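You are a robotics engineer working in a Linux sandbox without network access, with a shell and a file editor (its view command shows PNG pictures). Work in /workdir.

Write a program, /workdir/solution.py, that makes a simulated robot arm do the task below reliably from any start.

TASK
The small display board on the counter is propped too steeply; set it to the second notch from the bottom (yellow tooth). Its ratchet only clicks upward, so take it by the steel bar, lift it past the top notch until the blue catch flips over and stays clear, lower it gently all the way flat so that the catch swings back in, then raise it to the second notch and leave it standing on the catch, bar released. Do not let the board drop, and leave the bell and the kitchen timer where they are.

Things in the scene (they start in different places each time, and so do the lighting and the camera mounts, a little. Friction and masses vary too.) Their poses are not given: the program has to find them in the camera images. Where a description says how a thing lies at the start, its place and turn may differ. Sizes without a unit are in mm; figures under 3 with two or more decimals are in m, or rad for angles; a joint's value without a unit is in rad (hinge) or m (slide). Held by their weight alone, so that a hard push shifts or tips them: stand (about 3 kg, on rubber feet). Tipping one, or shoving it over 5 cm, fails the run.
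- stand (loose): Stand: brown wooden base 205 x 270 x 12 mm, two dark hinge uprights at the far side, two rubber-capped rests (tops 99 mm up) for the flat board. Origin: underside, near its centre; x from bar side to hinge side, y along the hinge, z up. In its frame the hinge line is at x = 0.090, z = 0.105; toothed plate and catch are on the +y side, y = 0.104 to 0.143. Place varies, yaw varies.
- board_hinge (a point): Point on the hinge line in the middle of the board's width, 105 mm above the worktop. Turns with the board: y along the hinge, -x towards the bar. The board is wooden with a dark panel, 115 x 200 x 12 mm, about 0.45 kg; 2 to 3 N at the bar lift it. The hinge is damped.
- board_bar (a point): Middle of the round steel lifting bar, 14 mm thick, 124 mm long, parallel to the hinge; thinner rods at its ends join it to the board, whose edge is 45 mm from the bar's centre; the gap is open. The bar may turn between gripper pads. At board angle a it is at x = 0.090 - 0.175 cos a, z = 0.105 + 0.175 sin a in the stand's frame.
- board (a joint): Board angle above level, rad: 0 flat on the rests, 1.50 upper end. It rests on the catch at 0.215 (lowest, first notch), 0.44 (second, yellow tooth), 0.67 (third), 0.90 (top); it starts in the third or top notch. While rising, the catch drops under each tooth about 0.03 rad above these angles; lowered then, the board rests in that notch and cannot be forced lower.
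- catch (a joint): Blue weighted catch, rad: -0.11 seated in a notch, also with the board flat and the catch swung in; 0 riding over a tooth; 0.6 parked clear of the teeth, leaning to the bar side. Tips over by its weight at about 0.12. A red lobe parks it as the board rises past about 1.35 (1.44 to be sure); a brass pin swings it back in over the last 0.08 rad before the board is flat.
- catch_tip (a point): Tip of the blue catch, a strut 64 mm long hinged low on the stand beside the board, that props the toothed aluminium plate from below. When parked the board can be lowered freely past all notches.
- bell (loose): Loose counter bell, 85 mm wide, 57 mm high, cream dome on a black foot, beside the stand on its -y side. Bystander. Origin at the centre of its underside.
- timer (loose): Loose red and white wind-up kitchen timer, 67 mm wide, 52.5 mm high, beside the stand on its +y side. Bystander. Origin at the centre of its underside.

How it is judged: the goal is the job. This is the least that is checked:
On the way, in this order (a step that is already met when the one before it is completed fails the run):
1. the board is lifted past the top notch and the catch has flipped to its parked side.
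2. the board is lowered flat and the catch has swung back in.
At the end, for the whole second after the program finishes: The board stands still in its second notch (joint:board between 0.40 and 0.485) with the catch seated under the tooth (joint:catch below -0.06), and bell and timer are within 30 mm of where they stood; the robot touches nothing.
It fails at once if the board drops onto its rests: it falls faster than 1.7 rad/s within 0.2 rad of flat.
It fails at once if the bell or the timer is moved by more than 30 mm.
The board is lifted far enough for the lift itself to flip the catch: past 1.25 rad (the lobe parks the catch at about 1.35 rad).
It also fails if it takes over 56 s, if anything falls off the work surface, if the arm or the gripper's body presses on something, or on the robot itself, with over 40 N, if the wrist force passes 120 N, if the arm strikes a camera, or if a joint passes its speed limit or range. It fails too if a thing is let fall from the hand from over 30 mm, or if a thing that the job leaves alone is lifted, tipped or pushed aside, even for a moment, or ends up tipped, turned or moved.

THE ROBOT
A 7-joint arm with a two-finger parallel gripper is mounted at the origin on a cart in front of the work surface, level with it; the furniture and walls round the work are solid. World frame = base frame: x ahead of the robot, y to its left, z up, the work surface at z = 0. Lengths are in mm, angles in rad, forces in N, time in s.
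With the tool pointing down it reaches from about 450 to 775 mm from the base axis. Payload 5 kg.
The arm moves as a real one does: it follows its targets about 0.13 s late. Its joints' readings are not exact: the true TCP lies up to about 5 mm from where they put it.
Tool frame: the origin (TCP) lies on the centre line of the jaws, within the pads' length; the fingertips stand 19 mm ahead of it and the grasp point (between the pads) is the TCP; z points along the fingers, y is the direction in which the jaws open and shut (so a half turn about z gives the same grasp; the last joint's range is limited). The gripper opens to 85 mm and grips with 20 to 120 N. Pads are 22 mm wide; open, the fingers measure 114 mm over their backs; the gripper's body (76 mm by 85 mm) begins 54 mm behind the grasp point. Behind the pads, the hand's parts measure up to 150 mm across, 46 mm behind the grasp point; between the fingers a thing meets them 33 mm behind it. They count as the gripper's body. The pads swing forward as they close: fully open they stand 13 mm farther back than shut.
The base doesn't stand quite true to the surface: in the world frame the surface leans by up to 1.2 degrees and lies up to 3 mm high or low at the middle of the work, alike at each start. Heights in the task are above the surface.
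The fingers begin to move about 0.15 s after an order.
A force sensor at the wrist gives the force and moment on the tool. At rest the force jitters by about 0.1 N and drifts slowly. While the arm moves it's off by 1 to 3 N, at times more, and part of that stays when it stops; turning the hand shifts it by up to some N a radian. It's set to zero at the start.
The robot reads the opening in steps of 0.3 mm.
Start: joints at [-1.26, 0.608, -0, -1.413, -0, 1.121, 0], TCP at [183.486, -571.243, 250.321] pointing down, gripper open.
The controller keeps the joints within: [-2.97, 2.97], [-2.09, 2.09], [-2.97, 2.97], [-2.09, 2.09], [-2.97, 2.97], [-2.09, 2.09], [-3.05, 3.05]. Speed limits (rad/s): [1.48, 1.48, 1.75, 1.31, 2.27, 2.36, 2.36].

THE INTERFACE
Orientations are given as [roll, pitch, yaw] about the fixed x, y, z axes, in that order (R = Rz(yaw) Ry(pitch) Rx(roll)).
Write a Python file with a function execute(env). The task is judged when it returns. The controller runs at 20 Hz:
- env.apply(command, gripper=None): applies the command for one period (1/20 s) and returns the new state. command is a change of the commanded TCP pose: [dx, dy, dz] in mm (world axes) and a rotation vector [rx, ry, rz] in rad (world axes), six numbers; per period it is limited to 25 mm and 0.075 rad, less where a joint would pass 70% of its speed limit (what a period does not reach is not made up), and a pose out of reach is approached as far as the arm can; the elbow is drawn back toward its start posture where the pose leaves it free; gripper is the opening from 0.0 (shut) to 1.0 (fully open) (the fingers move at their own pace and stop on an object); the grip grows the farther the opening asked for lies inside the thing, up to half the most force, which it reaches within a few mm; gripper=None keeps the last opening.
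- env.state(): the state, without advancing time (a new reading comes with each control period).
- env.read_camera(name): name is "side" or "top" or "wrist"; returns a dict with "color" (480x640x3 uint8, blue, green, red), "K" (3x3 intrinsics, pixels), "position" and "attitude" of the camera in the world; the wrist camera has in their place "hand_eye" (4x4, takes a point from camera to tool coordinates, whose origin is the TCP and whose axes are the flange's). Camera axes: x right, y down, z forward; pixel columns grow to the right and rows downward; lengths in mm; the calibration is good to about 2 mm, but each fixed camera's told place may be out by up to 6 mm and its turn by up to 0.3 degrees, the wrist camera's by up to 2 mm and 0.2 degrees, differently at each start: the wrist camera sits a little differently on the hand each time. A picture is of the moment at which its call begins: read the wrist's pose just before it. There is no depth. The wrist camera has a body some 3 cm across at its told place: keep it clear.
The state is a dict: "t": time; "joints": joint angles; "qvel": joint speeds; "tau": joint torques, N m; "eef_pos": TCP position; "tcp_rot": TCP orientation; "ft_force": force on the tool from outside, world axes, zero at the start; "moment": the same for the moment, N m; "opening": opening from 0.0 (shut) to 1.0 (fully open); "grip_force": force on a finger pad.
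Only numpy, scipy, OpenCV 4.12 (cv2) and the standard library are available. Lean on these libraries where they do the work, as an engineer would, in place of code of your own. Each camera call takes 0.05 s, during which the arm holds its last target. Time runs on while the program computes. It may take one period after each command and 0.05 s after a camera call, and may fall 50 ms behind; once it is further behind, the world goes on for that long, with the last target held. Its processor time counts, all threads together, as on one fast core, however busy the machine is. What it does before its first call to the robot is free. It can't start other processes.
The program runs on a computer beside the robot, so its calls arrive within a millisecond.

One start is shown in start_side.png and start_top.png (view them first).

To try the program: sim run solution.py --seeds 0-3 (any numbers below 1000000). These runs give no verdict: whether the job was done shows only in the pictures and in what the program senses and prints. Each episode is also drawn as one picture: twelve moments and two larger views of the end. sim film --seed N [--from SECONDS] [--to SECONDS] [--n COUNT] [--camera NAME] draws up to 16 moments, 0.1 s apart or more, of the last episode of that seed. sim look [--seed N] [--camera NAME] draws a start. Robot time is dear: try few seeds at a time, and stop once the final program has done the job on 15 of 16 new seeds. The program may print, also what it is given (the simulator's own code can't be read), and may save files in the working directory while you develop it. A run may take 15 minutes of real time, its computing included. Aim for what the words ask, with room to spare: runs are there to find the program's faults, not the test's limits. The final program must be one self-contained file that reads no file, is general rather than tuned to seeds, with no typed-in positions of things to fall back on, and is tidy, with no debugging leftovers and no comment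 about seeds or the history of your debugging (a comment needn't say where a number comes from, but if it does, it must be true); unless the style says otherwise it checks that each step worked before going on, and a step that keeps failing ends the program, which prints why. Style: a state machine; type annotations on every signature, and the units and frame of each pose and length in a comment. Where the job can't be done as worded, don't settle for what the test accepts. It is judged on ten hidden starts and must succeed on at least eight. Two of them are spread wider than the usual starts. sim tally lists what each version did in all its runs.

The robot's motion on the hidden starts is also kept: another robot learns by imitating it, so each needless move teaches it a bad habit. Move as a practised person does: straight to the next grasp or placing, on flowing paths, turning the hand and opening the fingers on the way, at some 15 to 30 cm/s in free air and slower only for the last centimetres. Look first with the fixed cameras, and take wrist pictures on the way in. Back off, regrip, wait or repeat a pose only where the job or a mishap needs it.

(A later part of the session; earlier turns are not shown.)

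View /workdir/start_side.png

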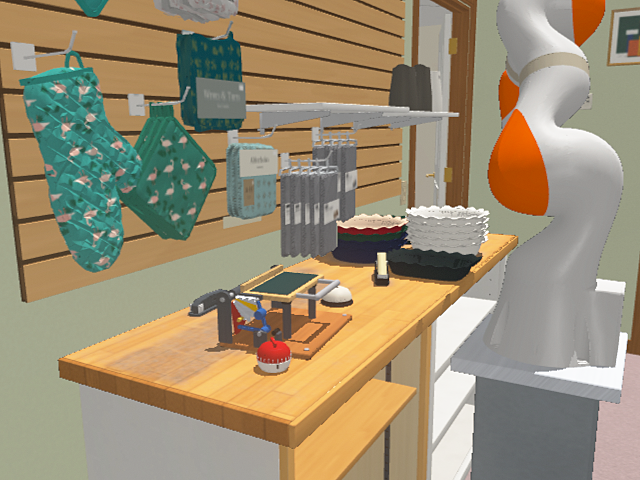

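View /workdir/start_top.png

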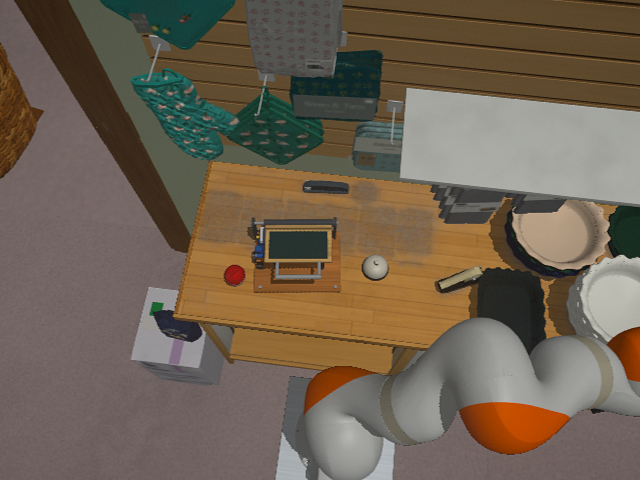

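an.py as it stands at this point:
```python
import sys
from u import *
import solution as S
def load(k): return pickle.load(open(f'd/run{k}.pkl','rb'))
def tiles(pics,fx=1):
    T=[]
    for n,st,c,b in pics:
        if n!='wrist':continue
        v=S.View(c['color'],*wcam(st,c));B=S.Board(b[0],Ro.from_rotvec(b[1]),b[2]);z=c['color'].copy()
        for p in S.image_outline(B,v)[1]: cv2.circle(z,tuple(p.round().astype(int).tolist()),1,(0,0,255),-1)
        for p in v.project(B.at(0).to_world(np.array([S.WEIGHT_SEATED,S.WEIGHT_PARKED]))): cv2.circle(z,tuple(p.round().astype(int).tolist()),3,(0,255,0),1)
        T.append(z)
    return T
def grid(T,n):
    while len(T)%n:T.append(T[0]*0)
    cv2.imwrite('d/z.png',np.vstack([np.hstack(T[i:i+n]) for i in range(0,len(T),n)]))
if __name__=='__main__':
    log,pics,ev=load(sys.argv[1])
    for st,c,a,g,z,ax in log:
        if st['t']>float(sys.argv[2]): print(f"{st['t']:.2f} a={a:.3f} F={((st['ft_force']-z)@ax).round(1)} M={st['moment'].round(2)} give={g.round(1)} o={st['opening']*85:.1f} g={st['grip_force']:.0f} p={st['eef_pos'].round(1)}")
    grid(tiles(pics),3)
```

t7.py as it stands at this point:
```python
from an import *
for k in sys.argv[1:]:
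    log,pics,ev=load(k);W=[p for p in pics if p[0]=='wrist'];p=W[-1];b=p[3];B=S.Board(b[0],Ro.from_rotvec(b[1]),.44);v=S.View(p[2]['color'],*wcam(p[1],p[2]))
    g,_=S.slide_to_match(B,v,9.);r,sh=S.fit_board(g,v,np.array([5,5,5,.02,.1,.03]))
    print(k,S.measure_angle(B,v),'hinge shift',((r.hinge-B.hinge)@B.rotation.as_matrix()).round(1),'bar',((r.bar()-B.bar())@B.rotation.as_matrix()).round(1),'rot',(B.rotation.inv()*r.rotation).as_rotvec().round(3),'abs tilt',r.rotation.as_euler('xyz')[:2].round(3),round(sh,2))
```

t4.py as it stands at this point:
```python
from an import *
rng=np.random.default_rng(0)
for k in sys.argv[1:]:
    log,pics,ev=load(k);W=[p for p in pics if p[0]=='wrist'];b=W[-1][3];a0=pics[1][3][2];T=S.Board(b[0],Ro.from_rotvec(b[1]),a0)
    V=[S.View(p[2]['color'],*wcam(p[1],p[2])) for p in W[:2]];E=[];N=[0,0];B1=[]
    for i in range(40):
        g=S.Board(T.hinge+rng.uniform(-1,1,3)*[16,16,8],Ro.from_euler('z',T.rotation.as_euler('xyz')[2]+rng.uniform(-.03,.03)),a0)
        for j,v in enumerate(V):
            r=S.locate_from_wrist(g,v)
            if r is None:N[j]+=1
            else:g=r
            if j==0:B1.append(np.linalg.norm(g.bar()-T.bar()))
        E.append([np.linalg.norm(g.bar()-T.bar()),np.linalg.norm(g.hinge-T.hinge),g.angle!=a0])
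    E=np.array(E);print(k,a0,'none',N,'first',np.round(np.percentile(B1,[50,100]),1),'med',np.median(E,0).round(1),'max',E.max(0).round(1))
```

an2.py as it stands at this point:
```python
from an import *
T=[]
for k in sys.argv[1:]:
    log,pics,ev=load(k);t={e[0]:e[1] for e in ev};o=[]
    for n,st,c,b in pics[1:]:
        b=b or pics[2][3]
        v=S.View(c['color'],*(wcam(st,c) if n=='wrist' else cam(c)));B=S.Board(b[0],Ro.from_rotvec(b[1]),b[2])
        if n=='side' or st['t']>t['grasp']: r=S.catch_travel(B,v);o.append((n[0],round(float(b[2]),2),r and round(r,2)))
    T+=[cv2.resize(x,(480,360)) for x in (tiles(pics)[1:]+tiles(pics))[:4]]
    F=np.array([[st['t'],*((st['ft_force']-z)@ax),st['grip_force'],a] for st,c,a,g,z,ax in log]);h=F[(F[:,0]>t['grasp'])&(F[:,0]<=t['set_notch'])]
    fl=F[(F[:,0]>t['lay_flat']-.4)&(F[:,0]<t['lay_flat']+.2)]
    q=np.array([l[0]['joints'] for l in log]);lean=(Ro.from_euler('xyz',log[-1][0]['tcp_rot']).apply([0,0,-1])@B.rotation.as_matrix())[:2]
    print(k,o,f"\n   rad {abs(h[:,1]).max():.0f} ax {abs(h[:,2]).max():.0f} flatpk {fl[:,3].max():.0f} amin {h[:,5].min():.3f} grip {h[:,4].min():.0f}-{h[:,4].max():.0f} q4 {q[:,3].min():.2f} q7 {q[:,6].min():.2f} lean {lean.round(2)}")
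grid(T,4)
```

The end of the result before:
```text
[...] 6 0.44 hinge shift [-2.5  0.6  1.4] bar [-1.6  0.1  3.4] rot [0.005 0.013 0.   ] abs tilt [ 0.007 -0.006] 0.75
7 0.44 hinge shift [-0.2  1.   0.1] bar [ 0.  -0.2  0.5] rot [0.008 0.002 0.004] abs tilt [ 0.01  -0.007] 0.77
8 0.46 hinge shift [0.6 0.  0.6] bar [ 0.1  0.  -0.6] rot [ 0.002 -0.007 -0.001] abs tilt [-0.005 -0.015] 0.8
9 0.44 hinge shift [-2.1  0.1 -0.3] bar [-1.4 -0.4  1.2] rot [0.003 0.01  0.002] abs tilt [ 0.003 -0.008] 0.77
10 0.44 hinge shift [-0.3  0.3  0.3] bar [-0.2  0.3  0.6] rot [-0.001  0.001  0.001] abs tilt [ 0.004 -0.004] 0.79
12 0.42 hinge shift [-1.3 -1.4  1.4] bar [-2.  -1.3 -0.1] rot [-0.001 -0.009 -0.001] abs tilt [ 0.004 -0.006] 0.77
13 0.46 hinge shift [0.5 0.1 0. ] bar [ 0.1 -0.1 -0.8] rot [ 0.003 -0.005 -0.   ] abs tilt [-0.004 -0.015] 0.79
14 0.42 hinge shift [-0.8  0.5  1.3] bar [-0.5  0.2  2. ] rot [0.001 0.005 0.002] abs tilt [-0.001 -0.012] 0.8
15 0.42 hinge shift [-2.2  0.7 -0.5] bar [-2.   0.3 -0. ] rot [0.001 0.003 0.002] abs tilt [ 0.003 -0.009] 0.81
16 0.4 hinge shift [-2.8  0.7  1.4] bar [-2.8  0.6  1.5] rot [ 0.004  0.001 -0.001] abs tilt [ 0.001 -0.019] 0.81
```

```bash
cd /workdir; sim run solution.py --seeds 508-515 | grep -v -E "drawn|printed"; sim tally | tail -4; python3 - <<'E'
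from an import *
import glob
for k in (3,4,5,6,7,8,9,10,13,14,15,16):
    log,pics,ev=load(k);sd=[p for p in pics if p[0]=='side'];b=pics[2][3];B=S.Board(b[0],Ro.from_rotvec(b[1]),0.);v=S.View(sd[0][2]['color'],*cam(sd[0][2]))
    x,y=v.project(B.to_world(np.array([0,135,-50.]))).astype(int)
    f=lambda p,m:cv2.resize(cv2.cvtColor(p[2]['color'],cv2.COLOR_BGR2GRAY)[y-30-m:y+15+m,x-12-m:x+6+m],None,fx=4,fy=4,interpolation=cv2.INTER_CUBIC)
    r=cv2.matchTemplate(f(sd[-1],4),f(sd[0],0),cv2.TM_CCOEFF_NORMED);print(k,(np.array(cv2.minMaxLoc(r)[3])-16)/4/v.pixels_per_mm(B.hinge),round(r.max(),2))
T=[cv2.imread(sorted(glob.glob(f'pics/film_*_{s}.png'))[0])[675:1000,200:600] for s in range(500,516)]
grid(T,4)
E
```

View /workdir/d/z.png

```text
seed 508: ran (13.9 s)
  peaks (forces smoothed over 0.04 s; joint_speed as a share of its limit): {'wrist_N': 18.6, 'joint_speed': 0.4}
    done: the board stands on the catch at 0.44 rad
seed 509: ran (14.5 s)
  peaks (forces smoothed over 0.04 s; joint_speed as a share of its limit): {'wrist_N': 18.85, 'joint_speed': 0.45}
    done: the board stands on the catch at 0.38 rad
seed 510: ran (14.0 s)
  peaks (forces smoothed over 0.04 s; joint_speed as a share of its limit): {'wrist_N': 17.36, 'joint_speed': 0.45}
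    done: the board stands on the catch at 0.42 rad
seed 511: ran (13.85 s)
  peaks (forces smoothed over 0.04 s; joint_speed as a share of its limit): {'wrist_N': 21.15, 'joint_speed': 0.42}
    done: the board stands on the catch at 0.42 rad
seed 512: ran (14.15 s)
  peaks (forces smoothed over 0.04 s; joint_speed as a share of its limit): {'wrist_N': 15.29, 'joint_speed': 0.41}
    done: the board stands on the catch at 0.42 rad
seed 513: ran (13.55 s)
  peaks (forces smoothed over 0.04 s; joint_speed as a share of its limit): {'wrist_N': 15.83, 'joint_speed': 0.44}
    done: the board stands on the catch at 0.40 rad
seed 514: ran (13.95 s)
  peaks (forces smoothed over 0.04 s; joint_speed as a share of its limit): {'wrist_N': 23.74, 'joint_speed': 0.41}
    done: the board stands on the catch at 0.42 rad
seed 515: ran (14.1 s)
  peaks (forces smoothed over 0.04 s; joint_speed as a share of its limit): {'wrist_N': 18.21, 'joint_speed': 0.42}
    done: the board stands on the catch at 0.44 rad
8 run
version 6, dev.py: 6 runs, on seeds 100-105; peak wrist force 22 N, highest fall 0 mm, largest shift of a thing to be left alone 0 mm
version 7, dev.py: 4 runs, on seeds 31,35,100,103; peak wrist force 18 N, highest fall 0 mm, largest shift of a thing to be left alone 0 mm
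version 8, solution.py as it stands: 16 runs, on seeds 500-515; peak wrist force 24 N, highest fall 0 mm, largest shift of a thing to be left alone 0 mm
version 9, dev.py: 1 runs, on seeds 506; peak wrist force 14 N, highest fall 0 mm, largest shift of a thing to be left alone 0 mm
3 [0. 0.] 1.0
4 [0.54965872 0.        ] 1.0
5 [0. 0.] 0.95
6 [0. 0.] 1.0
7 [0. 0.] 1.0
8 [0. 0.] 0.99
9 [0. 0.] 1.0
10 [0. 0.] 1.0
13 [0. 0.] 1.0
14 [-0.58723924  0.        ] 1.0
15 [0. 0.] 1.0
16 [0. 0.] 0.92
```

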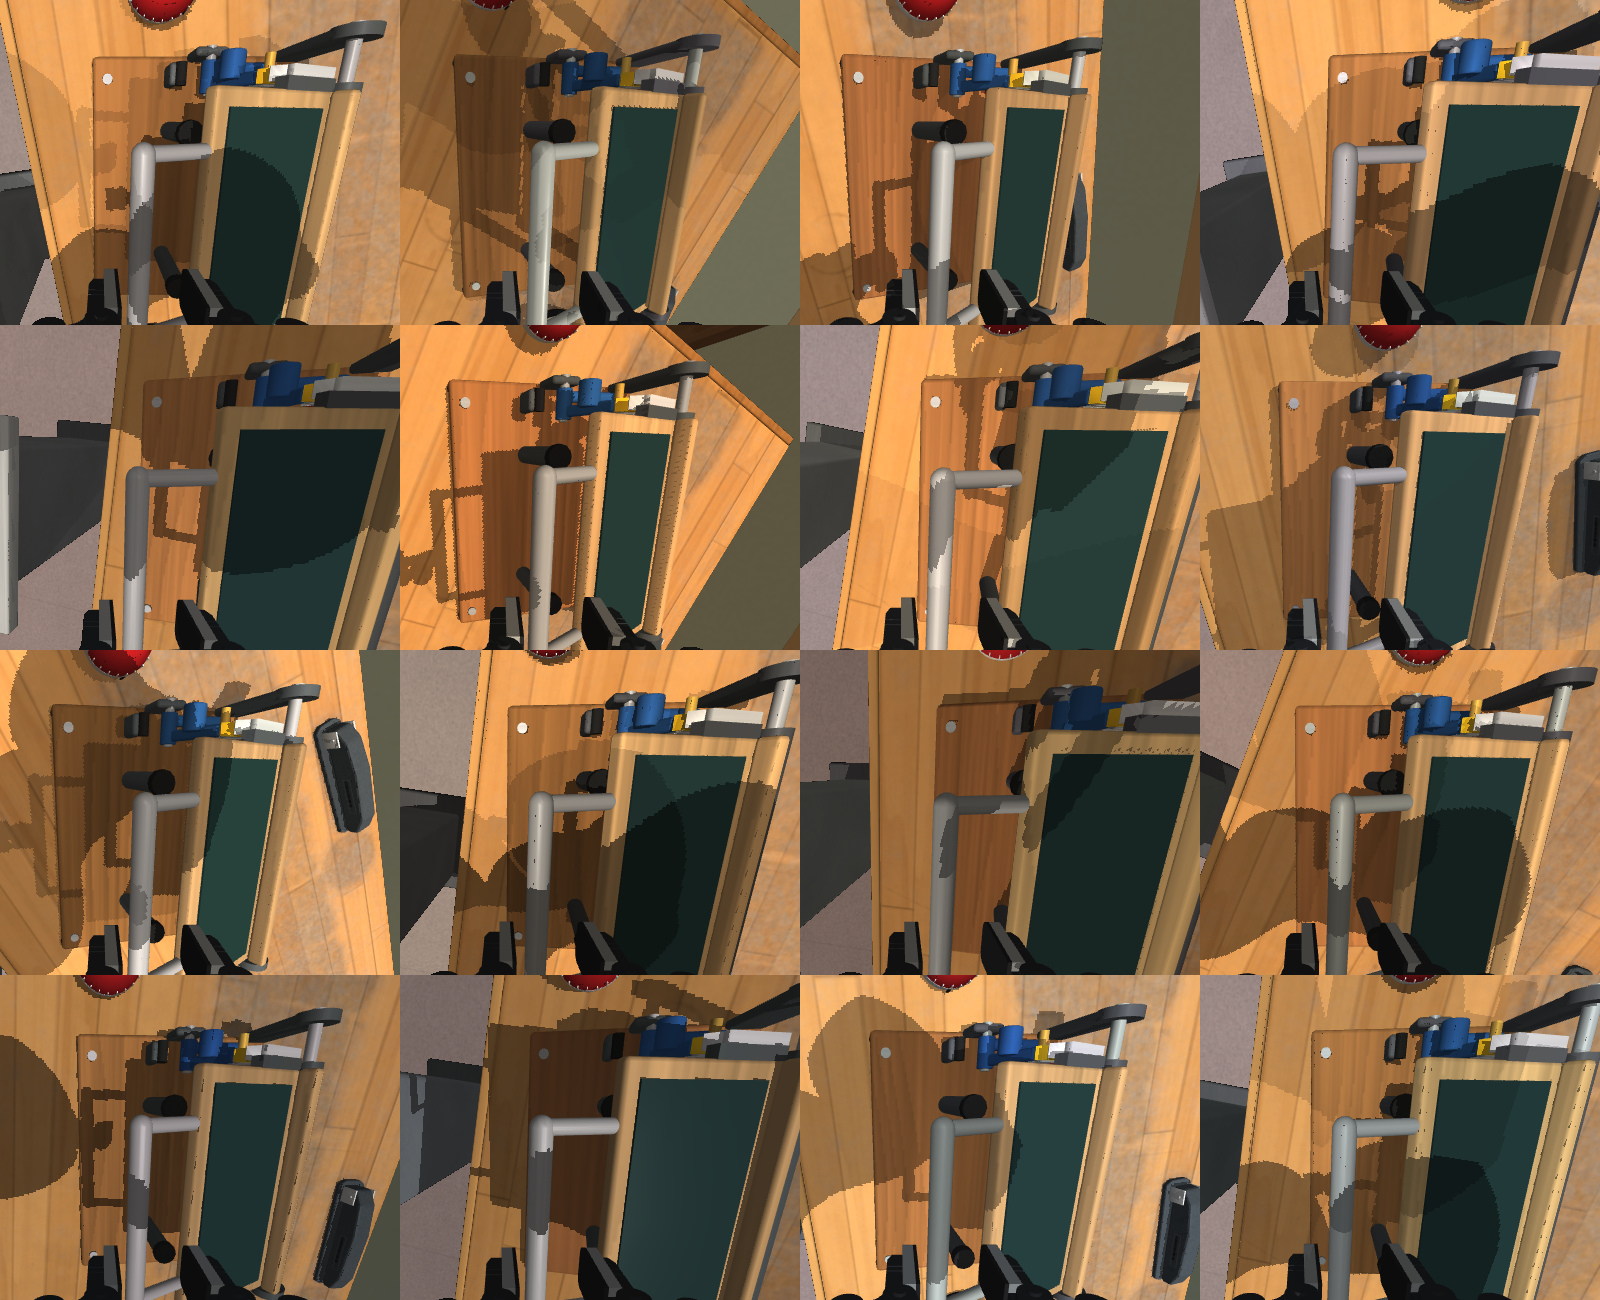

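```bash
cd /workdir; sim run dev.py --seeds 509 | grep -E "done|approach|set_notch|log"; sim run dev.py --seeds 513 | grep -E "done|approach|set_notch|log"; python3 t7.py 17 18; python3 t4.py 17 18; python3 an2.py 17 18
```

View /workdir/d/z.png

```text
    done: the board stands on the catch at 0.38 rad
    approach t=4.45 h=[526.6 254.7 109.3] e=[ 0.003 -0.013  0.142] a=0.670 give=[0. 0. 0.] jaws=39.9 gf=0
    set_notch t=12.10 h=[526.6 254.7 109.3] e=[ 0.003 -0.013  0.142] a=0.440 give=[-2.5 -0.1 -8.5] jaws=13.0 gf=29
    log 17
    done: the board stands on the catch at 0.40 rad
    approach t=4.00 h=[540.7  69.7 110.4] e=[0.006 0.008 0.154] a=0.900 give=[0. 0. 0.] jaws=39.9 gf=0
    set_notch t=11.15 h=[540.7  69.7 110.4] e=[0.006 0.008 0.154] a=0.440 give=[-1.9 -0.4 -6.8] jaws=13.0 gf=25
    log 18
17 0.4 hinge shift [-2.9  0.4  0.4] bar [-2.9  0.3  0.4] rot [ 0. -0.  0.] abs tilt [ 0.004 -0.014] 0.81
18 0.4 hinge shift [-0.5  0.4  0.2] bar [-1.4 -0.1 -1.7] rot [ 0.    -0.012  0.003] abs tilt [ 0.006 -0.004] 0.81
17 [('s', 0.67, -0.4), ('w', 1.44, 1.07), ('w', 0.0, None), ('s', 0.0, -0.02), ('w', 0.44, 0.09), ('w', 0.38, 0.08)] 
   rad 14 ax 3 flatpk 24 amin -0.038 grip 24-30 q4 -2.00 q7 -1.18 lean [ 0.11 -0.  ]
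18 [('s', 0.9, 0.08), ('w', 1.44, 0.99), ('w', 0.0, None), ('s', 0.0, -0.18), ('w', 0.44, -0.16), ('w', 0.4, -0.15)] 
   rad 9 ax 4 flatpk 14 amin -0.046 grip 23-28 q4 -2.03 q7 -1.59 lean [0.22 0.  ]
Traceback (most recent call last):
  File "/workdir/t4.py", line 4, in <module>
    log,pics,ev=load(k);W=[p for p in pics if p[0]=='wrist'];b=W[-1][3];a0=pics[1][3][2];T=S.Board(b[0],Ro.from_rotvec(b[1]),a0)
                                                                           ~~~~~~~~~~^^^
TypeError: 'NoneType' object is not subscriptable
```

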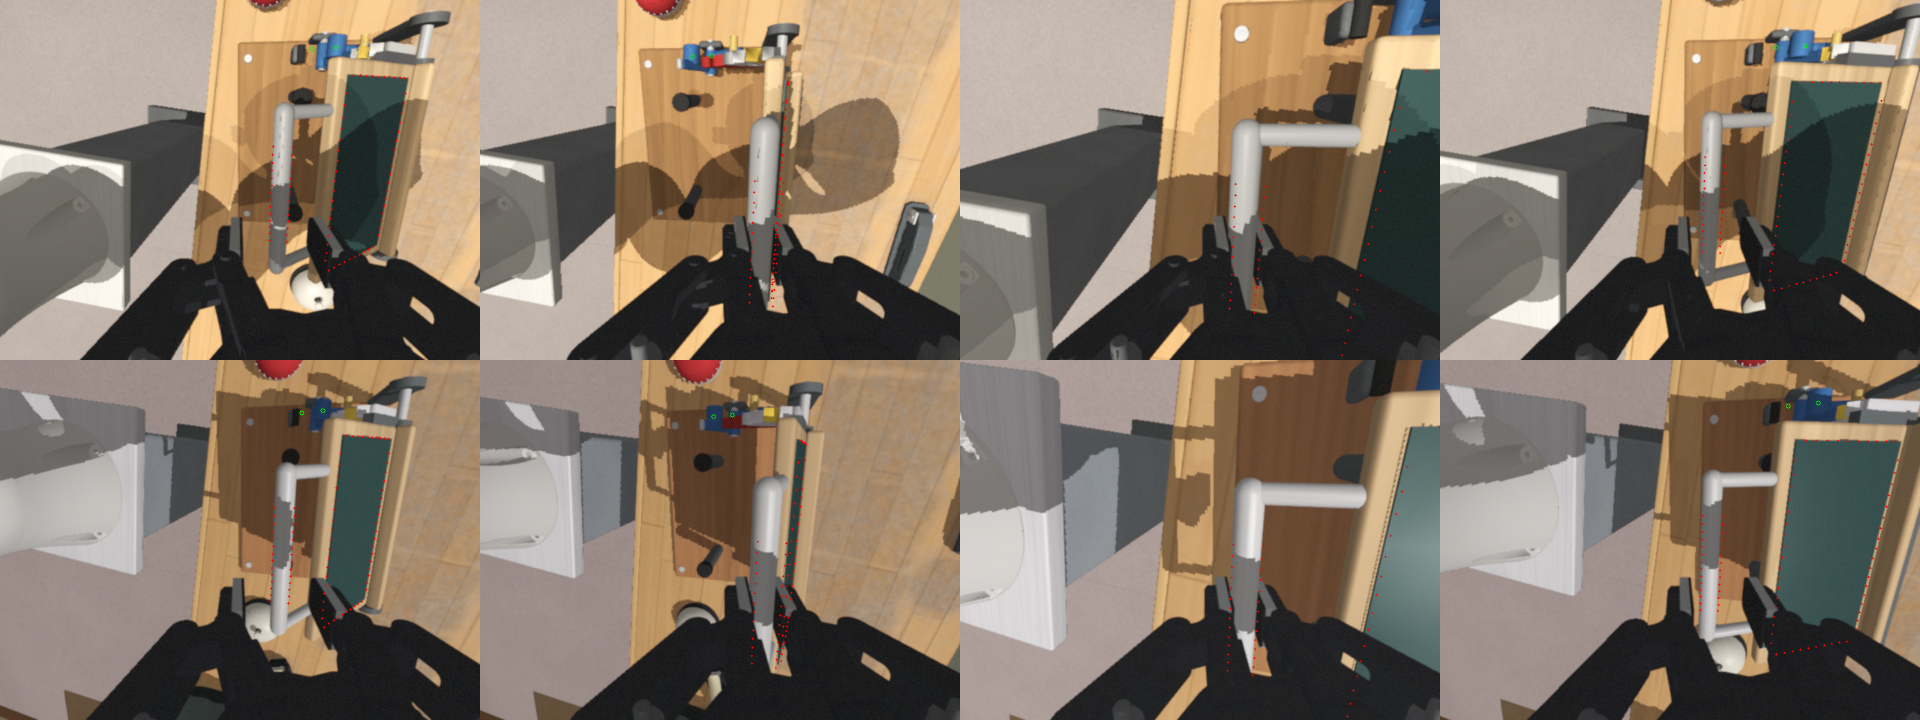

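```bash
cd /workdir; python3 - <<'E'
from an import *
for k in (17,18):
    log,pics,ev=load(k);sd=[p for p in pics if p[0]=='side'];b=pics[2][3];B=S.Board(b[0],Ro.from_rotvec(b[1]),0.);v=S.View(sd[0][2]['color'],*cam(sd[0][2]))
    x,y=v.project(B.to_world(np.array([0,135,-50.]))).astype(int)
    f=lambda p,m:cv2.resize(cv2.cvtColor(p[2]['color'],cv2.COLOR_BGR2GRAY)[y-30-m:y+15+m,x-12-m:x+6+m],None,fx=4,fy=4,interpolation=cv2.INTER_CUBIC)
    r=cv2.matchTemplate(f(sd[-1],4),f(sd[0],0),cv2.TM_CCOEFF_NORMED);print(k,[round(p[1]['t'],1) for p in sd],(np.array(cv2.minMaxLoc(r)[3])-16)/4/v.pixels_per_mm(B.hinge),round(r.max(),2))
E
mkdir -p dev_files; mv an*.py t?.py u.py m.py cap.py sur.py dev.py wrap.txt d dev_files/; rm -rf __pycache__; ls; sim tally
```

```text
17 [0.1, 9.4] [0.52089347 0.        ] 0.63
18 [0.1, 8.8] [0. 0.] 1.0
dev_files
pics
solution.py
start_side.png
start_top.png
version 1, cap.py: 2 runs, on seeds 0-1; peak wrist force 0 N, highest fall 0 mm, largest shift of a thing to be left alone 0 mm
version 2, sur.py: 1 runs, on seeds 0; peak wrist force 1 N, highest fall 0 mm, largest shift of a thing to be left alone 0 mm
version 3, dev.py: 1 runs, on seeds 0; peak wrist force 49 N, highest fall 0 mm, largest shift of a thing to be left alone 0 mm
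version 4, dev.py: 2 runs, on seeds 22,29; peak wrist force 42 N, highest fall 0 mm, largest shift of a thing to be left alone 0 mm
version 5, dev.py: 3 runs, on seeds 3,22,30; peak wrist force 24 N, highest fall 0 mm, largest shift of a thing to be left alone 0 mm
version 6, dev.py: 6 runs, on seeds 100-105; peak wrist force 22 N, highest fall 0 mm, largest shift of a thing to be left alone 0 mm
version 7, dev.py: 4 runs, on seeds 31,35,100,103; peak wrist force 18 N, highest fall 0 mm, largest shift of a thing to be left alone 0 mm
version 8, solution.py as it stands: 16 runs, on seeds 500-515; peak wrist force 24 N, highest fall 0 mm, largest shift of a thing to be left alone 0 mm
version 9, dev.py: 3 runs, on seeds 506,509,513; peak wrist force 22 N, highest fall 0 mm, largest shift of a thing to be left alone 0 mm
```

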